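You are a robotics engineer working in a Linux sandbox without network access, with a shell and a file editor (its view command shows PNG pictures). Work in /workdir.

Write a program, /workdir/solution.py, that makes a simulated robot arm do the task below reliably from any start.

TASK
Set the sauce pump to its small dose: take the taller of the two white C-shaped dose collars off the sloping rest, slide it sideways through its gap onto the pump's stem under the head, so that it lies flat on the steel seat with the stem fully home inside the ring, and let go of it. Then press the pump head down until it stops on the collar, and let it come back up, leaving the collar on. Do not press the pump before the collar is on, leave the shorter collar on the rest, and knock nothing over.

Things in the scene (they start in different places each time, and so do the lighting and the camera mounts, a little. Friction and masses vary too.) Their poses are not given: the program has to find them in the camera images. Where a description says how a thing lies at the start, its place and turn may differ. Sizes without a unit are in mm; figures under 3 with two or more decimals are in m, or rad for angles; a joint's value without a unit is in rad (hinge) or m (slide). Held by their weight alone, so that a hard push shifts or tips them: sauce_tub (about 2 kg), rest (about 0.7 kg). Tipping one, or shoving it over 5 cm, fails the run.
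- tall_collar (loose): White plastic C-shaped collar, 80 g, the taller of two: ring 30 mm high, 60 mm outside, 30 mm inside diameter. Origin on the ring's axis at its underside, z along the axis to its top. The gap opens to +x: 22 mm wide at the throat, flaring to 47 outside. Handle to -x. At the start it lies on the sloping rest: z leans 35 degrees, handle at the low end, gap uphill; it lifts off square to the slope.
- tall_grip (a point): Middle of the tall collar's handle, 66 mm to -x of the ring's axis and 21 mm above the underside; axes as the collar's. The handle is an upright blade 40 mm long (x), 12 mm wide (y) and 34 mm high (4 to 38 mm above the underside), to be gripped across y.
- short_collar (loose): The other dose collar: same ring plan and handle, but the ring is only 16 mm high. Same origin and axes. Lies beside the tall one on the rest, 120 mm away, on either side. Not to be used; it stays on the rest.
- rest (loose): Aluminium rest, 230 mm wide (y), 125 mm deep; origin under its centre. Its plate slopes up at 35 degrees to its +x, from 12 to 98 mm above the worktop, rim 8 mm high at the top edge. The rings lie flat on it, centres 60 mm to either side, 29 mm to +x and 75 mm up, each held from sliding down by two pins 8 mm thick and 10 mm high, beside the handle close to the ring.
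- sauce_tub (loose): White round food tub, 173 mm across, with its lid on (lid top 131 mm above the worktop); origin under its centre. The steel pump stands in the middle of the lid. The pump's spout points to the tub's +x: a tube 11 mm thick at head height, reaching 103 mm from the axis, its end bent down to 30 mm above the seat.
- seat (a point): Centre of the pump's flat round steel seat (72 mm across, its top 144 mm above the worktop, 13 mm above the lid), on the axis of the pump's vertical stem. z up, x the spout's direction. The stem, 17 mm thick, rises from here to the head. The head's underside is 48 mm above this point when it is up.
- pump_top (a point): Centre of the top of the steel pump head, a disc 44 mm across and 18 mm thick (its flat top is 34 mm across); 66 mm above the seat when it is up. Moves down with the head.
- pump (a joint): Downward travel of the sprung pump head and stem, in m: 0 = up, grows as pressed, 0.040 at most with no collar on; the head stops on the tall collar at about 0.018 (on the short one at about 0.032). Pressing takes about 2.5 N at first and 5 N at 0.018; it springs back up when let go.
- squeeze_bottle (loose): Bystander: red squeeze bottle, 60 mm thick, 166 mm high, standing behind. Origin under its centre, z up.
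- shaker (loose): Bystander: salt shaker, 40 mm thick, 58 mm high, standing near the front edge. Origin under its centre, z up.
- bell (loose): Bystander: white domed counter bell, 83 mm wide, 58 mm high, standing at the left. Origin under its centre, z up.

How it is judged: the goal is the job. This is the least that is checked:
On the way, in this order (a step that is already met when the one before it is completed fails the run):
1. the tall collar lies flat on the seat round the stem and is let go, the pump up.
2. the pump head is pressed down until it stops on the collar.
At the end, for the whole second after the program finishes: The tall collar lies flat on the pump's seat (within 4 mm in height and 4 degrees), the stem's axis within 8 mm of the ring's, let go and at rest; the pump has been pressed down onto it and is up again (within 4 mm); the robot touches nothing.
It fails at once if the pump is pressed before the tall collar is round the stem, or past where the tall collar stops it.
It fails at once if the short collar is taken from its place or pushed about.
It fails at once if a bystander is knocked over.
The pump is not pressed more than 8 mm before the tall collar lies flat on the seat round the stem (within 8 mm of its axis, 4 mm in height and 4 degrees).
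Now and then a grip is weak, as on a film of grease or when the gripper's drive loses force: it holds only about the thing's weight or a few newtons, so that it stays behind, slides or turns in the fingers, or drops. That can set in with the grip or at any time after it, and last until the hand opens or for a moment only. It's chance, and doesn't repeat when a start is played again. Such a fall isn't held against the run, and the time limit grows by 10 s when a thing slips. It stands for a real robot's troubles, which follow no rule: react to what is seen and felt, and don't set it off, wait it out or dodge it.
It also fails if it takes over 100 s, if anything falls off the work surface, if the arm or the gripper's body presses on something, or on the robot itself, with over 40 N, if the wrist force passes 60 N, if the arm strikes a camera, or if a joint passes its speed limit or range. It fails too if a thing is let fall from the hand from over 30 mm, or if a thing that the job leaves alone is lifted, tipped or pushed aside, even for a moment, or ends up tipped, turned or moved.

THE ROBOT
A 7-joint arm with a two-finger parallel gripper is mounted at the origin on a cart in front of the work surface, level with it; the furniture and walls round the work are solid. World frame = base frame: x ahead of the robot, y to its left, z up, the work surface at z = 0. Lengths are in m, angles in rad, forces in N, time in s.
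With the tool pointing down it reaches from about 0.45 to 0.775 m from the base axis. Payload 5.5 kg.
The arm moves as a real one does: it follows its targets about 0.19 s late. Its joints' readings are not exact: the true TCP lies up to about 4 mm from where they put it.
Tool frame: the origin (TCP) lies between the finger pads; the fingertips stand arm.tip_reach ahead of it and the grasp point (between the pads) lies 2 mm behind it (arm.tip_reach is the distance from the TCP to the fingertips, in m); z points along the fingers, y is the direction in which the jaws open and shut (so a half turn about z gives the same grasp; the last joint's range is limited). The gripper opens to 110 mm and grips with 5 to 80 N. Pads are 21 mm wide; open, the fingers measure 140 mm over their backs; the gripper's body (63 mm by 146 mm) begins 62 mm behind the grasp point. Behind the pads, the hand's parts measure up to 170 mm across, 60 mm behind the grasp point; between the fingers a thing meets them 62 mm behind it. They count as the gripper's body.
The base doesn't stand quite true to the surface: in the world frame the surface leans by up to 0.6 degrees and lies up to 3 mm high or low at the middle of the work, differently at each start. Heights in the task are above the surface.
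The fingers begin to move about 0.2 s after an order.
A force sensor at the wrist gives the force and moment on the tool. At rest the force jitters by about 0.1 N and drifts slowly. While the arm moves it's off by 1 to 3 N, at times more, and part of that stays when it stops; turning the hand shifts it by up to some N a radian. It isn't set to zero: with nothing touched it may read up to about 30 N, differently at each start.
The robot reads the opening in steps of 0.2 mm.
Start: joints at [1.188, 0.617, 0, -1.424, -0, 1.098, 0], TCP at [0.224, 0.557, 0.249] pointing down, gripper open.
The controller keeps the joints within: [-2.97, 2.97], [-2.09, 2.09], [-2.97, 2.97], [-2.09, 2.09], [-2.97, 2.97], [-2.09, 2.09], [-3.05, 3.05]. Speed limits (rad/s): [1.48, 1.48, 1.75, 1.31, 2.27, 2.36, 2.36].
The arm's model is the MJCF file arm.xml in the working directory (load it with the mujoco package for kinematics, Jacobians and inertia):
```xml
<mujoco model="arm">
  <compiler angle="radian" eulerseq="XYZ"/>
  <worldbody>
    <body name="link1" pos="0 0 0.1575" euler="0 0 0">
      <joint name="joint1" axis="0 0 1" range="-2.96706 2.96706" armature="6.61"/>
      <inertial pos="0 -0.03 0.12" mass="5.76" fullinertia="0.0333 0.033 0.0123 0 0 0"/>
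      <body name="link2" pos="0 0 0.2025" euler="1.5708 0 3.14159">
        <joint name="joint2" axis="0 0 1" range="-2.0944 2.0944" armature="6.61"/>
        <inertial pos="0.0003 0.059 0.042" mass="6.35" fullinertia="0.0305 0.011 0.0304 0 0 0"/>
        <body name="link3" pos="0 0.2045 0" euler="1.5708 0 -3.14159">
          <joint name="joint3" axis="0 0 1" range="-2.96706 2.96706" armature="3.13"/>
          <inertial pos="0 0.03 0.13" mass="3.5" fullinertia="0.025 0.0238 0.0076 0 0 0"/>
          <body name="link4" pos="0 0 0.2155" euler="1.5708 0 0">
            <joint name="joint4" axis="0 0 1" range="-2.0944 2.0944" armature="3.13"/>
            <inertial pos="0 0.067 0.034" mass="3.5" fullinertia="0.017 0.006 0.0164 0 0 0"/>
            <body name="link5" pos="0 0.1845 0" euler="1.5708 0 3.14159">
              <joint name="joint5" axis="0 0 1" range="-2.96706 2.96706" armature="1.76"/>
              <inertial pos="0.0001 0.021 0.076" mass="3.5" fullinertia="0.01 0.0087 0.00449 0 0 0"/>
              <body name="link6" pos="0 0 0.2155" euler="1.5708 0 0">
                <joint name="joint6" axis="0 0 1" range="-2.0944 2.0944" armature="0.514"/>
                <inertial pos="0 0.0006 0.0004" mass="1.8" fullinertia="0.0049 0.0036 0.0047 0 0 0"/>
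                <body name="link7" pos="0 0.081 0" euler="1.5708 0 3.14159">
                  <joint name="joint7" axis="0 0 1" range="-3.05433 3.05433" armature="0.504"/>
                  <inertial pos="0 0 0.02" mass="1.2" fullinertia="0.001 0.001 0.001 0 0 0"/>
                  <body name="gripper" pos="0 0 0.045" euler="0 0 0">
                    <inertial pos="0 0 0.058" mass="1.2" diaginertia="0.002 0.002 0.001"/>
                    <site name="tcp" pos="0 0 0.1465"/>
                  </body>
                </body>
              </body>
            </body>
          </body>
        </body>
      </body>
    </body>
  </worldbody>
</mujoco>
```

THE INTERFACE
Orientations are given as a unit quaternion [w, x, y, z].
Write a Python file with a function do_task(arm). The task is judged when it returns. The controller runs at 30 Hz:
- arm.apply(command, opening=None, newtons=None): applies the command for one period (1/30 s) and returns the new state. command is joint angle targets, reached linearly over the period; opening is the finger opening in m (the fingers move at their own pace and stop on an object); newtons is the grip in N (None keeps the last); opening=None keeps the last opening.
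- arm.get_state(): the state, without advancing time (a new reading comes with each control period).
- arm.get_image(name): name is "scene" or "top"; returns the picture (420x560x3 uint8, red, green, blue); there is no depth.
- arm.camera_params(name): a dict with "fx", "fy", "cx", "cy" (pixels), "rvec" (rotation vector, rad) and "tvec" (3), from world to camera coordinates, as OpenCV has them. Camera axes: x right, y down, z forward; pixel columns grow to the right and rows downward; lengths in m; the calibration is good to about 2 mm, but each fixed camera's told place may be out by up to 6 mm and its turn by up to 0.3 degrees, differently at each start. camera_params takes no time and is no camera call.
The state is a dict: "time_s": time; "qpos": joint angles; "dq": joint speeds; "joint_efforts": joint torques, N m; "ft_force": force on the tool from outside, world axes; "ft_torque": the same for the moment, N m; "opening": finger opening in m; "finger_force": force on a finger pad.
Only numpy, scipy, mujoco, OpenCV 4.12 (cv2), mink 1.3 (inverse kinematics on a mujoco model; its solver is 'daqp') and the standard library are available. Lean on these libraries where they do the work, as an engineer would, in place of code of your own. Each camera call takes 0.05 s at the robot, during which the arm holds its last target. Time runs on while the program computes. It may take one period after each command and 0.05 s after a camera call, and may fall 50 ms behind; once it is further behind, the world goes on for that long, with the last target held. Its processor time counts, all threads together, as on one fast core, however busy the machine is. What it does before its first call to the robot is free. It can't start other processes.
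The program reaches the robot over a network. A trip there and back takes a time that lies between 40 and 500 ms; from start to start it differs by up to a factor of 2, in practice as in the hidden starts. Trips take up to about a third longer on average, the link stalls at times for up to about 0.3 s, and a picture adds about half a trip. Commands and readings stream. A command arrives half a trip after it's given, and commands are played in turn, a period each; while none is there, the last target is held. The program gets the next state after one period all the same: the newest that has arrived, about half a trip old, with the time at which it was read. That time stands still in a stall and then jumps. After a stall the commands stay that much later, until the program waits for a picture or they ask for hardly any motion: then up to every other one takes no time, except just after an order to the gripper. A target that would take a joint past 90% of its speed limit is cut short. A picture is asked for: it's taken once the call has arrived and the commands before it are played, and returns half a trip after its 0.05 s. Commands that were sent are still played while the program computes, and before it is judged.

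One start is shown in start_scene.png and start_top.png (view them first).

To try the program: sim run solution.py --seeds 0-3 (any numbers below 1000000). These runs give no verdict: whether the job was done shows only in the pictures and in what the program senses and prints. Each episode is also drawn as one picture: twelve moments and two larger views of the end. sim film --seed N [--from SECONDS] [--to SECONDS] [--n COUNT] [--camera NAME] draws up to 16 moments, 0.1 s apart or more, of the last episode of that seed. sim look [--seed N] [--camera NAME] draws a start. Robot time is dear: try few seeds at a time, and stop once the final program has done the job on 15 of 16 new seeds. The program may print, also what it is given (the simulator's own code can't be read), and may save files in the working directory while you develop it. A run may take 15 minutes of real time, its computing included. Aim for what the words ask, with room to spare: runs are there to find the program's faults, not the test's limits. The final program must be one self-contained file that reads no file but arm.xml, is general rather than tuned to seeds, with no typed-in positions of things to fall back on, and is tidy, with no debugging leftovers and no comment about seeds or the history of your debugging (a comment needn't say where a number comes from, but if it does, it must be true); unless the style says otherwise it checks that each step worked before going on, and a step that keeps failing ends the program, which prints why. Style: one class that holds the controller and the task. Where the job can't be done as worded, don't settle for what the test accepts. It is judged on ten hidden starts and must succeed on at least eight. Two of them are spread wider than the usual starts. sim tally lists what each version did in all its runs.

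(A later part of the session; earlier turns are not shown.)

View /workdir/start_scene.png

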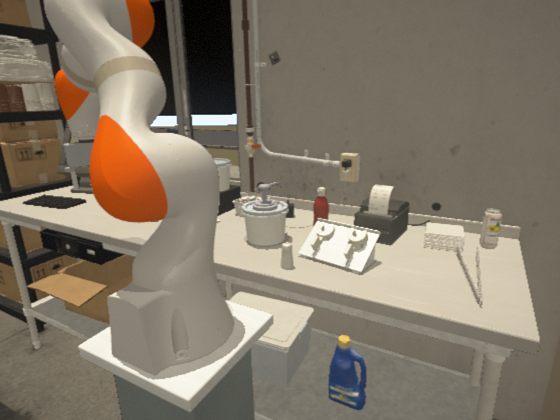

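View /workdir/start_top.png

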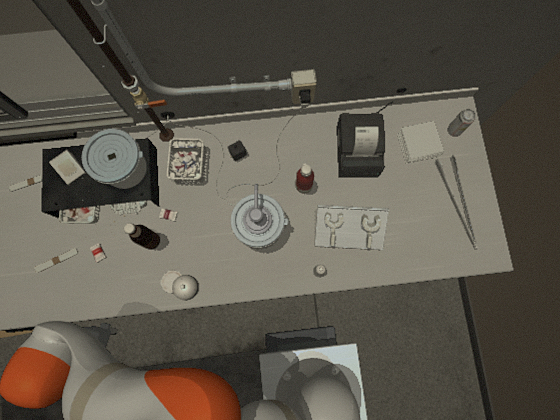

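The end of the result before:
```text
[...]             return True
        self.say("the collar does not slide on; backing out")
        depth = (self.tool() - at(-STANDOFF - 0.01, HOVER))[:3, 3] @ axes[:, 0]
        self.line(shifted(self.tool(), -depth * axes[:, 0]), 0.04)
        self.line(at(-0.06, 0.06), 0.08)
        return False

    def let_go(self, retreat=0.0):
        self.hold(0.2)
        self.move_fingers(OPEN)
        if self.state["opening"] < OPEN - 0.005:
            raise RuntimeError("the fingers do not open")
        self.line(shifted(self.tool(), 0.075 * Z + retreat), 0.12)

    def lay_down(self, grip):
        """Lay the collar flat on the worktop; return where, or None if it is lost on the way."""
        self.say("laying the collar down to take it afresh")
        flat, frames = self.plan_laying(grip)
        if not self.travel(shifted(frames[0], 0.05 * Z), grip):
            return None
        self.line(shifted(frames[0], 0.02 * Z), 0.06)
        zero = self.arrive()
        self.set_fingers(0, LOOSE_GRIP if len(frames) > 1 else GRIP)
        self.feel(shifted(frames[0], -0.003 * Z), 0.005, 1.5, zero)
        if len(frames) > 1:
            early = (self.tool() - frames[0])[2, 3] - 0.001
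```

```bash
cd /workdir && sed -n 1200,1300p solution.py; python - <<'E'
s=open('solution.py').read()
s=s.replace('"""Find the tub, the rest, the taller collar and the bottle."""','"""Find the tub, the rest, the taller collar, the bottle and the shaker."""')
a='''        usable = (radius > 0.48) & (radius < 0.7) & (bearing > -0.7) & (bearing < heading(self.xy["tub"]))
'''
b='''        usable = (radius > 0.48) & (radius < 0.7)
        usable &= (bearing > -0.7) & (bearing < heading(self.xy["tub"]))
'''
assert a in s
open('solution.py','w').write(s.replace(a,b))
E
sed -n 830,885p solution.py
```

```bash
cd /workdir && sim run solution.py --seeds 100-103
```

```text
            early = (self.tool() - frames[0])[2, 3] - 0.001
            shares = np.linspace(1, 0, len(frames))
            path, length = self.straight([shifted(T, share * early * Z)
                                          for T, share in zip(frames[1:], shares[1:])])
            self.play(path, 0.5 + length / 0.05,
                      lambda: np.linalg.norm(self.state["ft_force"] - zero) > 15)
        self.let_go()
        self.put_collar(flat)
        return flat

    def topple(self, grip):
        """Set a collar that is held by its ring down so tilted that it falls on its underside."""
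        self.say("the collar stood on its side; laying it flat")
        flat, T = self.plan_toppling(grip)
        if not self.travel(shifted(T, 0.05 * Z), grip):
            return None
        self.line(shifted(T, 0.005 * Z), 0.06)
        self.feel(T, 0.0015, 1.5, self.arrive())
        self.move_fingers(OPEN)
        self.line(self.tool() @ pose(-0.04 * Z), 0.05)
        self.line(shifted(self.tool(), 0.04 * Z), 0.12)
        return flat

    def is_seated(self, collar):
        stem = transform(np.linalg.inv(collar), self.seat()[:3, 3])
        return (np.linalg.norm(stem[:2]) < 0.0065 and stem[0] < 0.005 and abs(stem[2]) < 0.004
                and angle_between(collar[:3, 2], Z) < np.radians(6))

    def fit_collar(self):
        """Take the collar from wherever it is until it lies on the seat."""
        collar = self.slot(self.standing("rest"), self.side)
        for attempt in range(6):
            grip = self.pick(collar, recheck=attempt == 0)
            if grip is None:
                expected = collar
            else:
                expected = self.deliver(grip) if self.width(grip) == BLADE else self.topple(grip)
            if expected is None:
                self.say("the collar has dropped")
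            self.put_collar(pose(-Z) if expected is None else expected)
            if self.felt_seat and self.state["time_s"] > LATE:
                self.say("the collar was felt to reach the seat; there is no time for a picture")
                return
            self.felt_seat = False
            collar = self.find_collar(expected)
            if self.is_seated(collar):
                return
        raise RuntimeError("the collar is still not on the seat after six tries")

    def press(self):
        """Press the head down to its stop with the closed fingers and let it come back up."""
        down = self.seat(heading(self.xy["tub"])) @ pose(rotvec=np.pi * Y)
        top = shifted(down, (HEAD_TOP + self.arm.tip_reach) * Z)

        def below(place, depth):
            return shifted(top, (place[2] - top[2, 3] - depth) * Z)

        self.set_fingers(0)
        self.travel(shifted(top, 0.03 * Z))
        for _ in range(2):
            self.line(shifted(top, 0.007 * Z), 0.08)
            zero = self.arrive()
            head = self.feel(shifted(top, -0.007 * Z), 0.004, 1.3, zero)
            stop = None
            if head:
                self.line(below(head.before, STROKE - 0.0015), 0.02)
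                spring = self.arrive(0.15)
                stop = self.feel(below(head.after, STROKE + 0.0015), 0.0006, 4, spring, yield_=False)
            if stop:
                self.hold(0.3)
                self.line(below(head.after, 0.002), 0.025)
                followed = (self.arrive() - zero)[2] > 1
                self.line(shifted(top, 0.04 * Z), 0.06)
                self.hold(0.3)
                if not followed:
                    raise RuntimeError("the head did not come back up")
                self.say(f"the head stopped after {1000 * (head.after - stop.after)[2]:.1f} mm "
                         "and is up again")
                return
        self.line(shifted(top, 0.04 * Z), 0.05)
        raise RuntimeError("the head was not felt to stop on the collar")

    def run(self):
        self.survey()
        self.say(f"the tall collar is the {'left' if self.side > 0 else 'right'} one")
        self.show_hand()
        self.fit_collar()
        self.say("the collar is on the seat")
        self.press()


def do_task(arm):
    try:
        PumpTask(arm).run()
    except RuntimeError as reason:
        print(f"Giving up: {reason}.")
                if self.plan_fitting(grip, 0.006):
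                    return grip
                fallback = grip if fallback is None else fallback
        if fallback is None:
            raise RuntimeError("no grip reaches the collar")
        return fallback

    def free_spots(self):
        """Places on the bare worktop, the roomiest and nearest first."""
        top = self.first["top"]
        busy = edge_field(top.image.astype(np.float32), 1.5)[0] > 2.2
        busy |= self.shows(top, ["rest", "tub", "short"])
        room = cv2.distanceTransform((~busy).astype(np.uint8), cv2.DIST_L2, 5)
        pixels = np.argwhere(room[::4, ::4] > 12)[:, ::-1] * 4
        places = self.at_height("top", pixels, 0)
        metres = room[pixels[:, 1], pixels[:, 0]] * self.eye("top")[2] / self.lens["top"]["fx"]
        merit = np.minimum(metres, 0.085) - 0.05 * np.linalg.norm(places - self.tool()[:3, 3], axis=1)
        radius = np.linalg.norm(places, axis=1)
        bearing = heading(places.T)
        usable = (radius > 0.48) & (radius < 0.7)
        usable &= (bearing > -0.7) & (bearing < heading(self.xy["tub"]))
        return places[usable][np.argsort(-merit[usable])][:120:4]

    def plan_laying(self, grip):
        """Tool frames that roll a drooping collar flat on the worktop, about the tips of its C."""
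        collar = self.tool() @ np.linalg.inv(grip)
        droop = np.arctan2(-collar[2, 0], collar[2, 2]) if collar[2, 2] > -0.5 else np.pi
        droop = np.clip(droop, 0, np.radians(78))
        back_lean = np.arctan2(grip[0, 2], -grip[2, 2]) % (2 * np.pi)
        tilt = wrapped(back_lean - droop)
        straighten = tilt - np.clip(tilt, -0.9, 0.4) if droop > 0.2 else 0.0
        pads = transform(grip, -PAD_BEHIND_TCP * Z)
        for spot in self.free_spots():
            for turn in np.radians([60, -60, 90, -90, 20, -20, 130, -130]):
                flat = self.on_table(spot, heading(spot) + turn) @ pose(0.03 * X)
                frames = []
                for left in np.linspace(1, 0, 7 if droop > 0.05 else 1):
                    roll = turn_about(HORN * X, left * droop * Y)
                    hand = turn_about(pads, (1 - left) * (droop + straighten) * Y) @ grip
                    T = flat @ roll @ hand
                    frames.append(shifted(T, max(0, 0.02 - (T[2, 3] - flat[2, 3])) * Z))
                above = [shifted(T, 0.05 * Z) for T in (frames[0], frames[-1])]
                if self.workable([above[0], *frames[::3], above[1]], 0.002) and self.has_room(flat):
                    return flat, frames
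        raise RuntimeError("there is no room to lay the collar down")

    def plan_toppling(self, grip):
        """Where a collar that is held on its side will lie, and the tool frame to release it at."""
        collar = self.tool() @ np.linalg.inv(grip)
        roll = np.copysign(np.pi / 2, collar[2, 1])
        for spot, turn in itertools.product(self.free_spots(), np.radians(np.arange(0, 360, 45))):
            flat = self.on_table(spot, heading(spot) + turn) @ pose(0.03 * X)
            leaning = flat @ turn_about(-np.sign(roll) * 0.03 * Y, roll / 2 * X)
            T = leaning @ pose(rotvec=np.sign(roll) * SIDE_PITCH * Z) @ grip
            frames = [shifted(T, 0.05 * Z), T, T @ pose(-0.04 * Z)]
            if self.workable(frames, 0.004) and self.has_room(flat):
```

```text
seed 100: ran (54.38 s, 1.83 s of it while the program computed)
  peaks (forces smoothed over 0.04 s; joint_speed as a share of its limit): {'wrist_N': 17.12, 'joint_speed': 0.77}
  printed:
      1.4 s  the tall collar is the right one
     38.6 s  the collar is on the seat
     52.6 s  the head stopped after 17.6 mm and is up again
seed 101: stopped at 110.01 s: out of time (110.01 s, 2.83 s of it while the program computed)
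  peaks (forces smoothed over 0.04 s; joint_speed as a share of its limit): {'wrist_N': 14.26, 'joint_speed': 0.77}
  printed:
      1.5 s  the tall collar is the right one
     26.6 s  the collar does not slide on; backing out
     36.1 s  the collar does not slide on; backing out
     45.7 s  the collar does not slide on; backing out
     47.7 s  laying the collar down to take it afresh
     75.6 s  the collar has turned 5 degrees and slid 8 mm in the fingers
     77.7 s  the collar has turned 5 degrees and slid 5 mm in the fingers
     85.3 s  the collar does not slide on; backing out
     87.2 s  laying the collar down to take it afresh
seed 102: ran (52.76 s, 1.35 s of it while the program computed)
  peaks (forces smoothed over 0.04 s; joint_speed as a share of its limit): {'wrist_N': 16.72, 'joint_speed': 0.77}
  printed:
      1.2 s  the tall collar is the left one
     37.4 s  the collar is on the seat
     51.0 s  the head stopped after 18.0 mm and is up again
seed 103: ran (48.5 s, 1.44 s of it while the program computed)
  peaks (forces smoothed over 0.04 s; joint_speed as a share of its limit): {'wrist_N': 15.41, 'joint_speed': 0.76}
  printed:
      1.1 s  the tall collar is the left one
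     33.9 s  the collar is on the seat
     46.8 s  the head stopped after 18.1 mm and is up again
seed 100 drawn, picture: /workdir/pics/film_75_100.png
seed 101 drawn, picture: /workdir/pics/film_75_101.png
seed 102 drawn, picture: /workdir/pics/film_75_102.png
seed 103 drawn, picture: /workdir/pics/film_75_103.png
4 run
```

View /workdir/pics/film_75_101.png

```bash
cd /workdir && sim film --seed 101 --from 17 --to 32 --n 12 --camera scene; cat dev/wrap.py; cat dev/logv.py dev/lv.py
```

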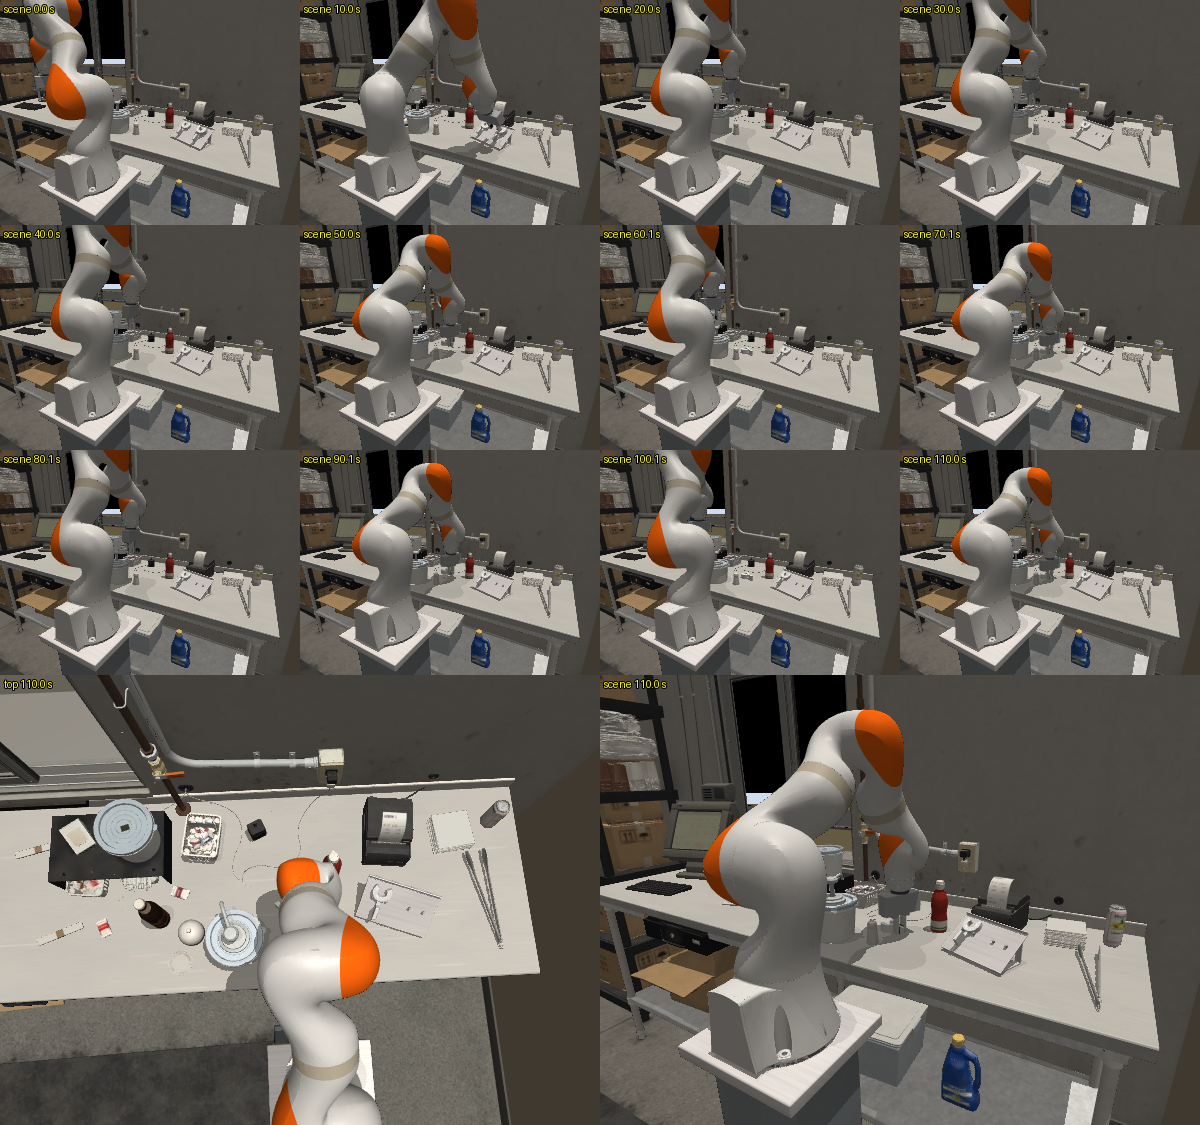

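```text
picture: /workdir/pics/part_5_101.png

import sys,pickle,time,traceback
class Rec:
    def __init__(s,arm): s.a=arm;s.tip_reach=arm.tip_reach;s.log=[];s.pics=[]
    def get_state(s): return s.a.get_state()
    def camera_params(s,n): return s.a.camera_params(n)
    def get_image(s,n):
        im=s.a.get_image(n);s.pics.append((n,im,s.a.get_state()));return im
    def apply(s,c,opening=None,newtons=None):
        st=s.a.apply(c,opening,newtons);s.log.append((np.array(c),opening,newtons,st))
        if st['time_s']>99: raise RuntimeError('dev timeout')
        return st
_task=do_task
_init=PumpTask.__init__;_inst=[]
def _i(s,a): _inst.append(s);_init(s,a)
PumpTask.__init__=_i
def _trace(name,fmt):
    f=getattr(PumpTask,name)
    def g(s,*a,**k):
        r=f(s,*a,**k);x=fmt(s,r,*a,**k)
        if x: s.say(f'  [{name}] {x}')
        return r
    setattr(PumpTask,name,g)
def _p(T): return f'{(T[:3,3]*1000).round(1)} {np.degrees(Rotation.from_matrix(T[:3,:3]).as_rotvec()).round(1)}'
_sc=[]
_trace('settle',lambda s,r,v,g,*a:_sc.append(round(float(r[1]),2)) if g==['tall'] else None)
def _pop():
    r=list(_sc);_sc.clear();return r
_trace('see_grip',lambda s,r,v,g:f'{_p(g@np.linalg.inv(r))} {_pop()}')
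_trace('locate_collar',lambda s,r,t,v,e:f'{_p(r)} rel {None if e is None else _p(np.linalg.inv(e)@r)} {_pop()}')
_trace('plan_pick',lambda s,r,c:f'lean {np.degrees(np.arctan2(-r[0,2],-r[2,2])):.0f} at {c[:2,3].round(3)} tub {s.xy["tub"].round(3)}')
_trace('take_hold',lambda s,r,f,wd,z,w:f'{r} carried {(z-np.mean([l[3]["ft_force"] for l in s.arm.log[-9:]],0)).round(2)}')
_trace('feel',lambda s,r,T,*a,**k:r and f'{r.force.round(1)} short by {((r.after-T[:3,3])*1000).round(1)}')
_trace('slide_on',lambda s,r,w,g:f'{r} yaw {np.degrees(w.yaw):.0f} pitch {np.degrees(w.pitch):.0f}')
def do_task(arm):
    r=Rec(arm);st=arm.get_state()
    try: _task(r)
    except Exception: print(traceback.format_exc())
    t=_inst[-1];name=f'data/run_{int(abs(t.lens["top"]["tvec"][0])*1e7)%100000:05d}.pkl'
    print(name,[(s.camera[0]+s.groups[0][0],*(t.project(s.camera,transform(s.frame(),s.anchor))-s.pixel).round(1).tolist()) for s in t.sightings])
    w=[round(l[3]['time_s'],1) for a,l in zip(r.log,r.log[1:]) if .009<l[3]['opening']<.0135 and l[3]['finger_force']<20 and a[3]['finger_force']<20]
    if w: print('WEAK',w[0],w[-1],len(w))
    pickle.dump(dict(log=r.log,pics=r.pics,state=st,top_p=t.lens['top'],scene_p=t.lens['scene'],est=t.estimate,yaw=t.yaw,side=t.side),open(name,'wb'))
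from hv import *
D=pickle.load(open(sys.argv[1] if (sys:=__import__('sys')) else 0,'rb'));a,b,k=map(float,sys.argv[2:5])
np.set_printoptions(suppress=True,linewidth=200)
for c,o,n,s in [l for l in D['log'] if a<=l[3]['time_s']<=b][::int(k)]:
    print(round(s['time_s'],2),(fk(c)[:3,3]*1000).round(1),(fk(s['qpos'])[:3,3]*1000).round(2),s['ft_force'].round(1),s['ft_torque'].round(2),round(s['opening']*1000,1),round(s['finger_force'],1))
from pv import *
rows=[]
for a in sys.argv[1:]:
    f,i=a.split(':');D,t,view=load(f'data/run_{f}.pkl');a,b=view(int(i)),view(int(i)+1);C=t.locate_collar(a,b,None);print(C.round(3))
    rows.append(np.hstack([draw(t,a,['tall'],6,40),draw(t,b,['tall'],6,40),fld(t,t.changes(a),['tall'],6,40),fld(t,t.changes(b),['tall'],6,40)]))
cv2.imwrite('/tmp/a.png',np.vstack(rows))
```

```bash
cd /workdir && cat solution.py dev/wrap.py | sed "s/>99: raise/>48: raise/" > dev/try.py && sim run dev/try.py --seeds 101; cat dev/pv.py
```

View /workdir/pics/part_5_101.png

```text
seed 101: ran (49.98 s, 1.56 s of it while the program computed)
  peaks (forces smoothed over 0.04 s; joint_speed as a share of its limit): {'wrist_N': 4.21, 'joint_speed': 0.77}
  printed:
      1.5 s  the tall collar is the right one
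      5.9 s    [plan_pick] lean -0 at [ 0.558 -0.334] tub [0.464 0.233]
     16.1 s    [take_hold] True carried [0.18 0.12 0.77]
     20.8 s    [see_grip] [ 0.6 -0.   1.3] [-0.   0.7 -0. ] [0.44, 0.45, 0.43, 0.24, 0.19]
     26.5 s    [feel] [ 2.  -4.4 -0.5] short by [ 0.7 -8.2 -0. ]
     26.5 s  the collar does not slide on; backing out
     28.4 s    [slide_on] False yaw 95 pitch 0
     30.2 s    [see_grip] [0. 0. 0.] [ 0.  0. -0.] [0.55]
     35.9 s    [feel] [ 1.2 -2.7 -0.1] short by [ 0.  -0.6 -0. ]
     35.9 s  the collar does not slide on; backing out
     38.0 s    [slide_on] False yaw 95 pitch 0
     39.8 s    [see_grip] [0. 0. 0.] [ 0.  0. -0.] [0.53]
     45.6 s    [feel] [ 1.2 -2.7 -0. ] short by [ 0.1 -0.5 -0. ]
     45.6 s  the collar does not slide on; backing out
     47.7 s    [slide_on] False yaw 95 pitch 0
     47.7 s  laying the collar down to take it afresh
    Giving up: dev timeout.
    data/run_52373.pkl [('tt', -0.1, 0.1), ('sr', 0.1, -0.1), ('tt', 0.2, -0.1), ('st', -3.0, 0.1), ('th', -0.2, 0.1), ('sh', 0.3, 0.1), ('sh', 0.1, 0.0), ('sh', -0.0, -0.2), ('sh', 0.0, 0.1)]
seed 101 drawn, picture: /workdir/pics/film_76_101.png
1 run
from off import *
import solution as S
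def load(f):
    D=pickle.load(open(f,'rb'));fa=Fake(dict(D,top=[D['pics'][0][1]],scene=[D['pics'][1][1]]));t=S.PumpTask(fa);t.survey();t.adopt(D['est']);t.put('tub',t.standing('tub'));t.put('rest',t.standing('rest'));t.put("table",t.on_table((0,0)));t.put("short",t.slot(t.standing("rest"),-t.side))
    def view(i):
        n,im,st=D['pics'][i];fa.st=st;fa.ims={n:im};v=t.look(n);t.command=v.q;t.tool_at(v.q+t.joint_error,v.opening);return v
    return D,t,view
def fld(t,v,groups,k=5,half=40):
    w=S.SimpleNamespace(**vars(v));w.image=np.repeat(np.clip(cv2.resize(np.linalg.norm(v.field,axis=2),None,fx=.5,fy=.5,interpolation=cv2.INTER_AREA)*110,0,255).astype(np.uint8)[...,None],3,2);return draw(t,w,groups,k,half)
if __name__=='__main__':
    D,t,view=load('data/run_12487.pkl');v=view(4);G=t.grip_frame(np.radians(36));T=t.tool();t.put_collar(T@np.linalg.inv(G))
    r1=[draw(t,v,['tall'],6,35),fld(t,v,['tall'],6,35),fld(t,t.changes(v),['tall'],6,35)]
    g=t.see_grip(v,G);t.put_collar(T@np.linalg.inv(g));r1.append(draw(t,v,['tall'],6,35))
    D,t,view=load('data/run_06838.pkl');a,b=view(5),view(6);t.put_collar(t.seat(np.radians(89)))
    r2=[draw(t,a,['tall'],6,35),fld(t,t.changes(a),['tall'],6,35),draw(t,b,['tall'],6,35),fld(t,t.changes(b),['tall'],6,35)]
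    for T,n in t.guess_collar(t.changes(a)): print(T[:3,3].round(3),T[:3,2].round(2))
    cv2.imwrite('/tmp/a.png',np.vstack([np.hstack(r1),np.hstack(r2)]))
```

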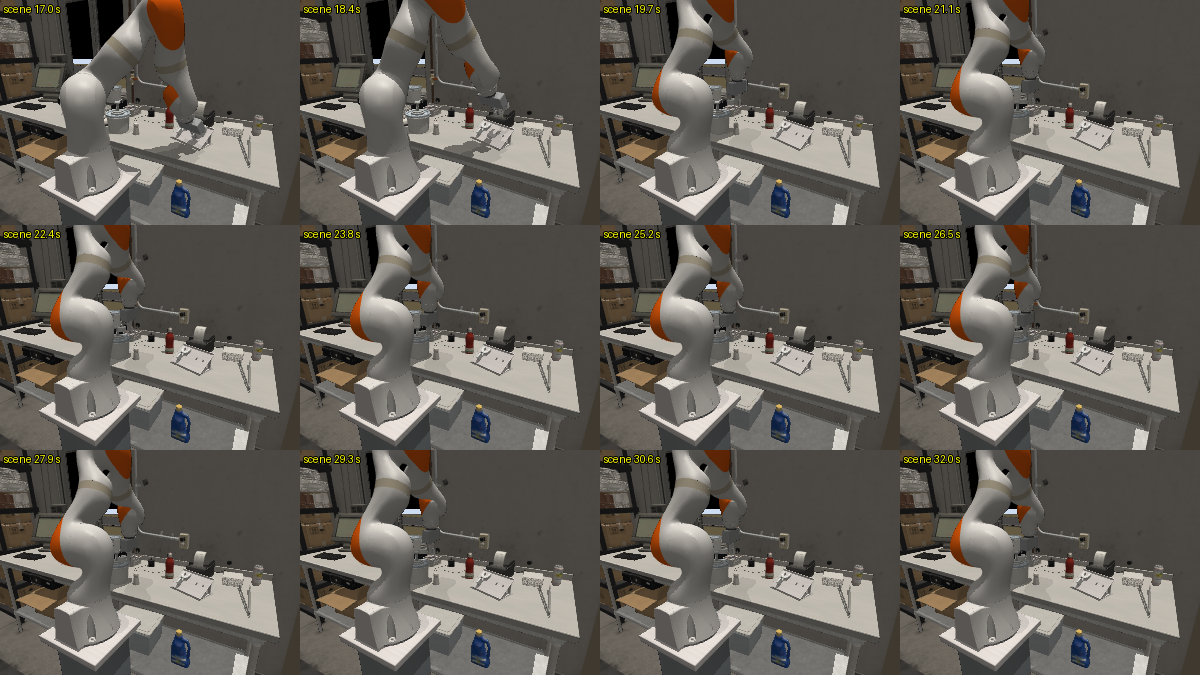

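```bash
cd /workdir && cat dev/off.py; cat > dev/t20.py <<'E'
from pv import *
D,t,view=load('data/run_52373.pkl')
print(D['est'].round(4),D['yaw'])
rows=[]
for i in (0,1):
    v=view(i);t.put('tub',t.standing('tub'))
    rows.append([draw(t,v,['tub'],6,45),fld(t,v,['tub'],6,45)])
    w=draw(t,v,['tub'],6,45)
v=view(3);rows[0].append(draw(t,v,['tub'],6,45))
v=view(4);rows[1].append(draw(t,v,['tub'],6,45))
cv2.imwrite('/tmp/a.png',np.vstack([np.hstack(r) for r in rows]))
E
PYTHONPATH=dev:. python dev/t20.py
```

View /tmp/a.png

```text
import sys,pickle,glob,time,numpy as np,cv2,importlib
sys.path.insert(0,'.')
class Fake:
    tip_reach=.011
    def __init__(s,d): s.d=d;s.st=d['state'];s.ims={n:d[n][0] for n in('top','scene')}
    def get_state(s): return s.st
    def camera_params(s,n): return s.d[n+'_p']
    def get_image(s,n): return s.ims[n]
def draw(t,view,groups,k=5,half=50,motion=np.eye(4)):
    e=t.edges(view.camera,groups);P=e.points@motion[:3,:3].T+motion[:3,3]
    if not len(P): return np.zeros((2*half*k,2*half*k,3),np.uint8)
    uv=t.project(view.camera,P);c=uv.mean(0).round().astype(int)
    im=cv2.copyMakeBorder(view.image,*4*[half],0)[c[1]:c[1]+2*half,c[0]:c[0]+2*half,::-1]
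    im=cv2.resize(im,None,fx=k,fy=k,interpolation=cv2.INTER_CUBIC)
    for p in ((uv-c+half+.5)*k).astype(int): 
        if 0<=p.min() and p.max()<2*half*k: im[p[1],p[0]]=(0,0,255)
    return im
if __name__=='__main__':
    S=importlib.import_module(sys.argv[1]);rows=[]
    for f in sorted(glob.glob('data/cap_*')):
        t=S.PumpTask(Fake(pickle.load(open(f,'rb'))));t0=time.process_time();t.survey()
        print(t.side,np.round(getattr(t,'dbg',0),2),t.xy['rest'].round(3),t.xy['tub'].round(3),np.degrees(list(t.yaw.values())).round(),t.data.body('bottle').xpos.round(2),[round(s.score,2) for s in t.sightings],np.round([t.project(s.camera,S.transform(s.frame(),s.anchor))-s.pixel for s in t.sightings],1).ravel(),round(time.process_time()-t0,2))
        t.put_rest(t.standing('rest'))
        rows.append(np.hstack([draw(t,v,g) for v in t.first.values() for g in(['rest','tall','short'],['tub'])]))
    cv2.imwrite('/tmp/a.png',np.vstack([rows[i] for i in(0,5,10)]))
Traceback (most recent call last):
  File "/workdir/dev/t20.py", line 1, in <module>
    from pv import *
  File "/workdir/dev/pv.py", line 1, in <module>
    from off import *
  File "/workdir/dev/off.py", line 1, in <module>
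    import sys,pickle,glob,time,numpy as np,cv2,importlib
ModuleNotFoundError: No module named 'cv2'
```

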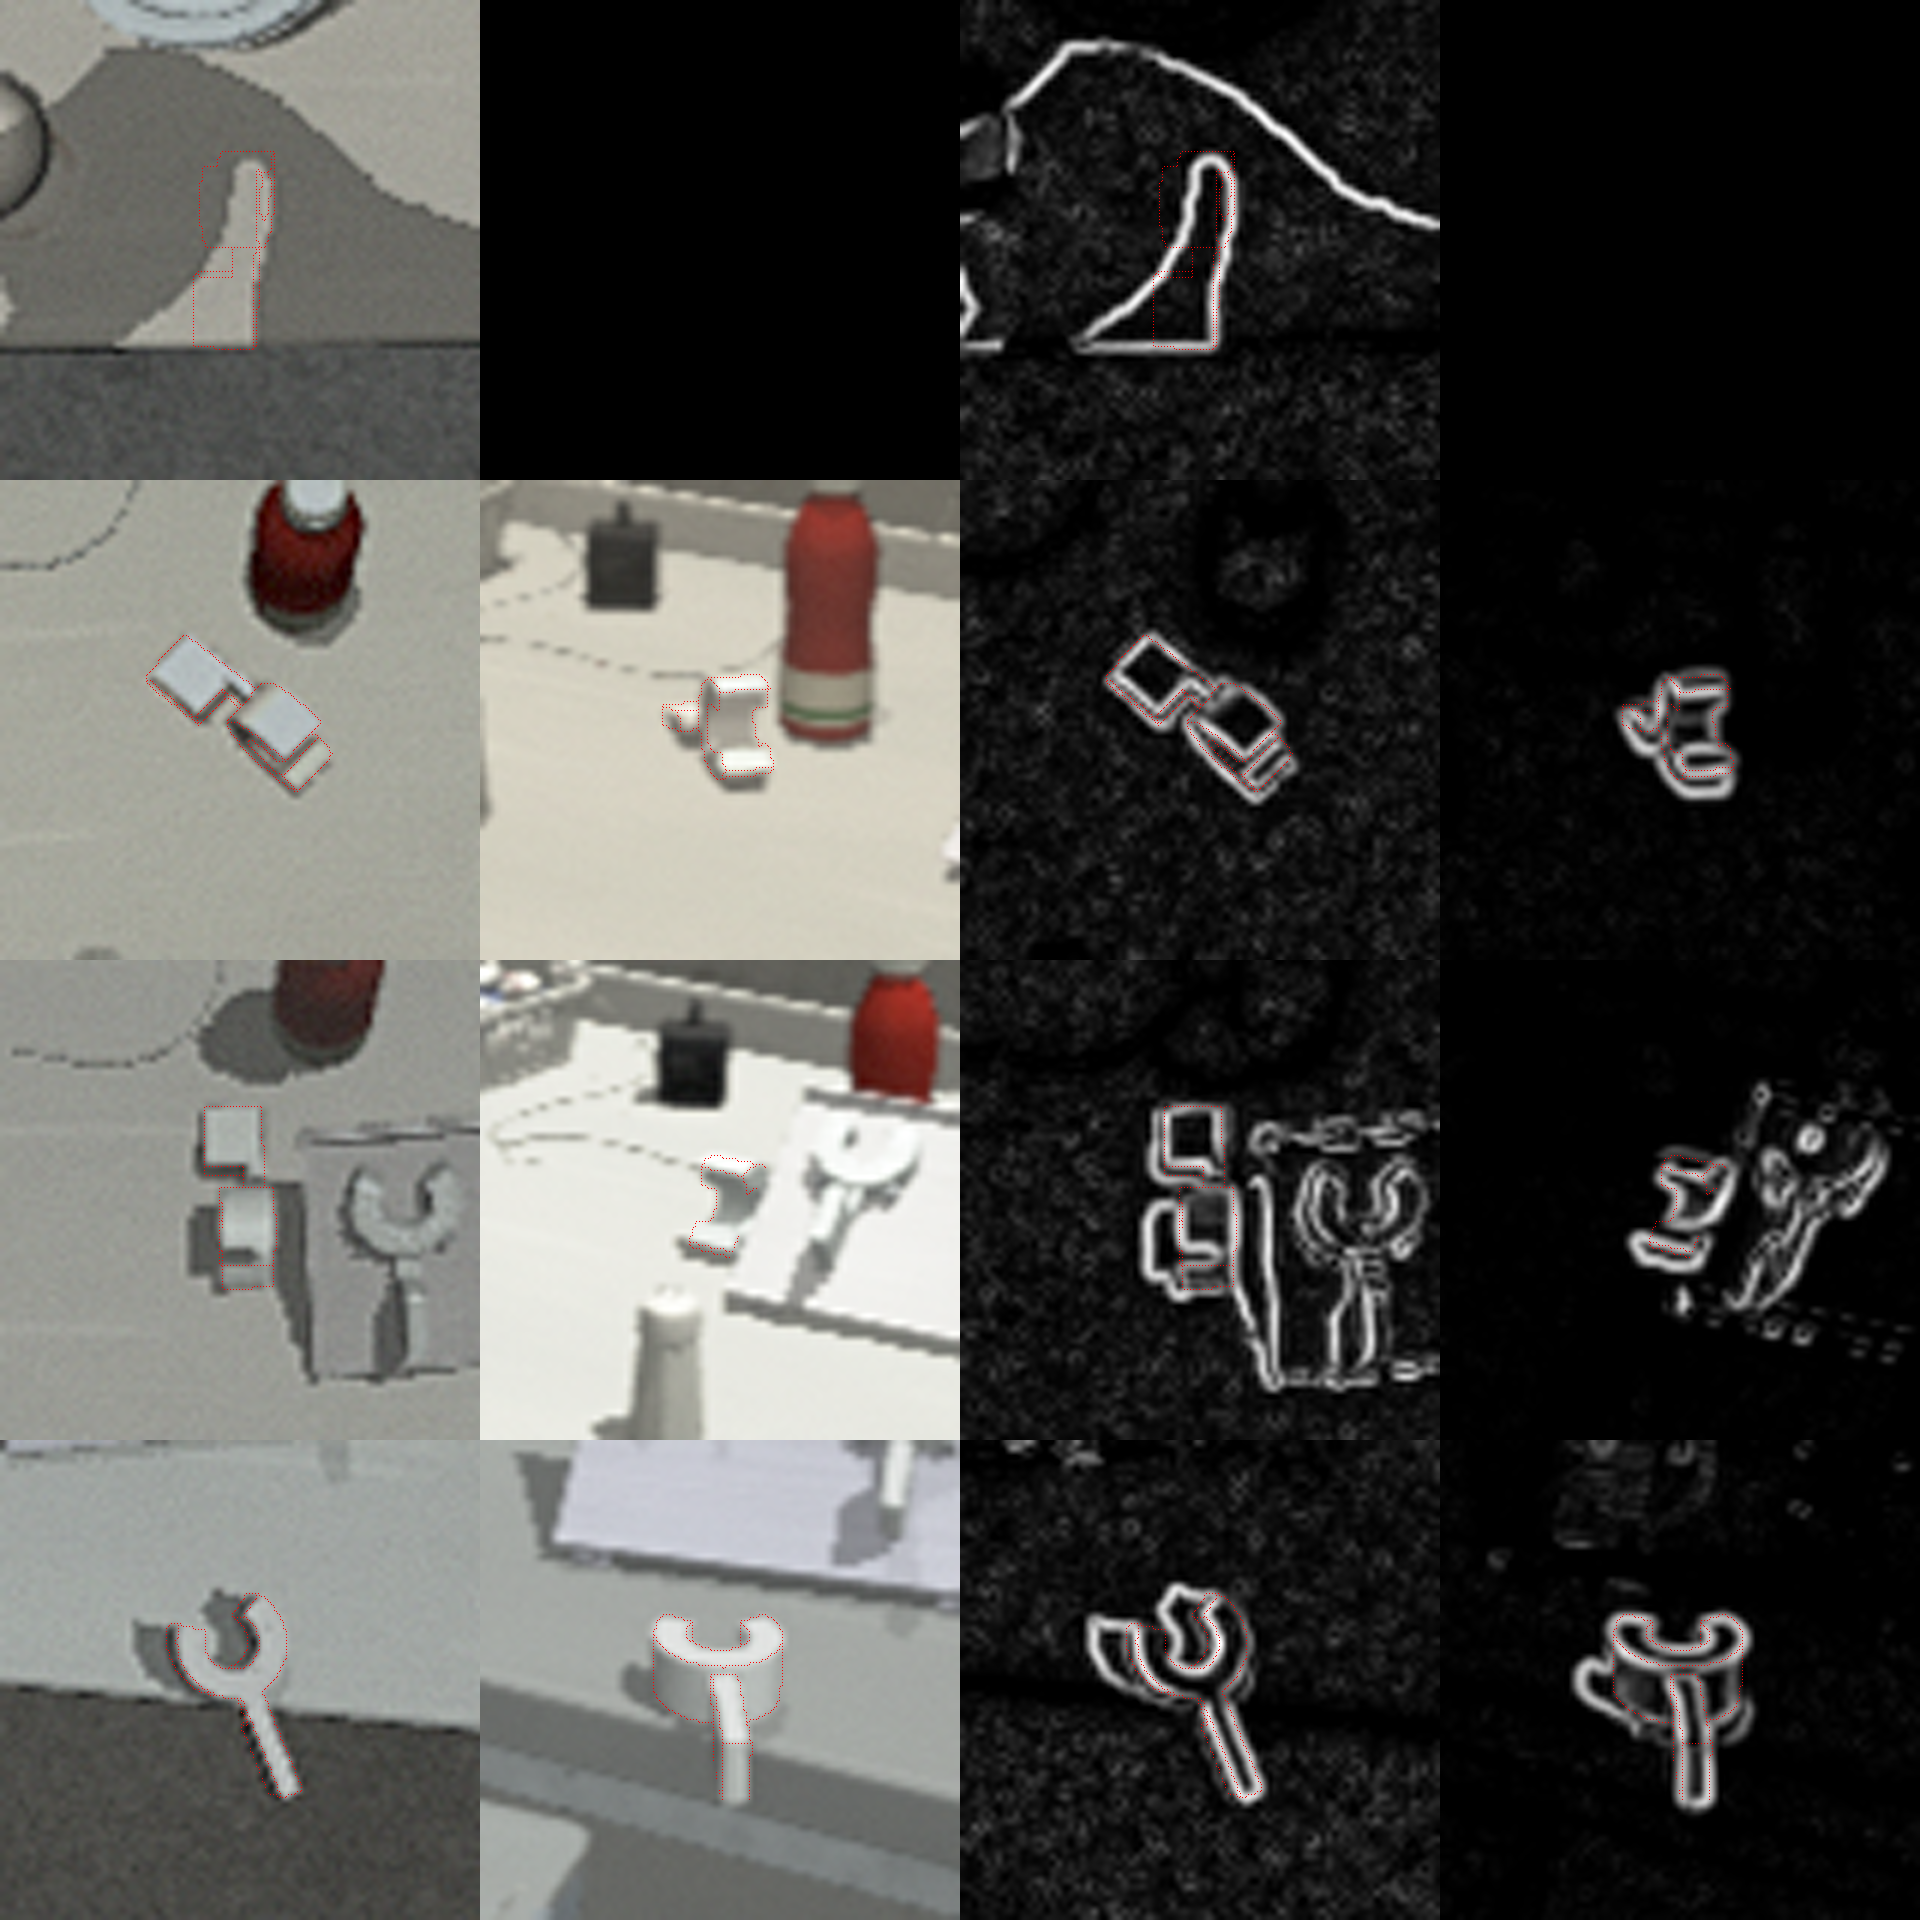

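```bash
cd /workdir && python dev/t20.py
```

View /tmp/a.png

```text
[-4.000e-04  5.000e-04 -3.000e-03 -1.300e-03 -1.300e-03  1.000e-04
 -5.200e-03  7.000e-04  8.500e-03 -8.000e-04 -1.200e-03  3.000e-04
  0.000e+00  3.000e-04  3.000e-04 -1.700e-03  6.000e-04  5.000e-04
  2.000e-04 -8.000e-04  1.300e-03 -3.000e-04  5.528e-01 -2.736e-01
  4.626e-01  2.305e-01] {'rest': np.float64(-0.37106380060038163), 'tub': np.float64(0.2398331359379844)}
```

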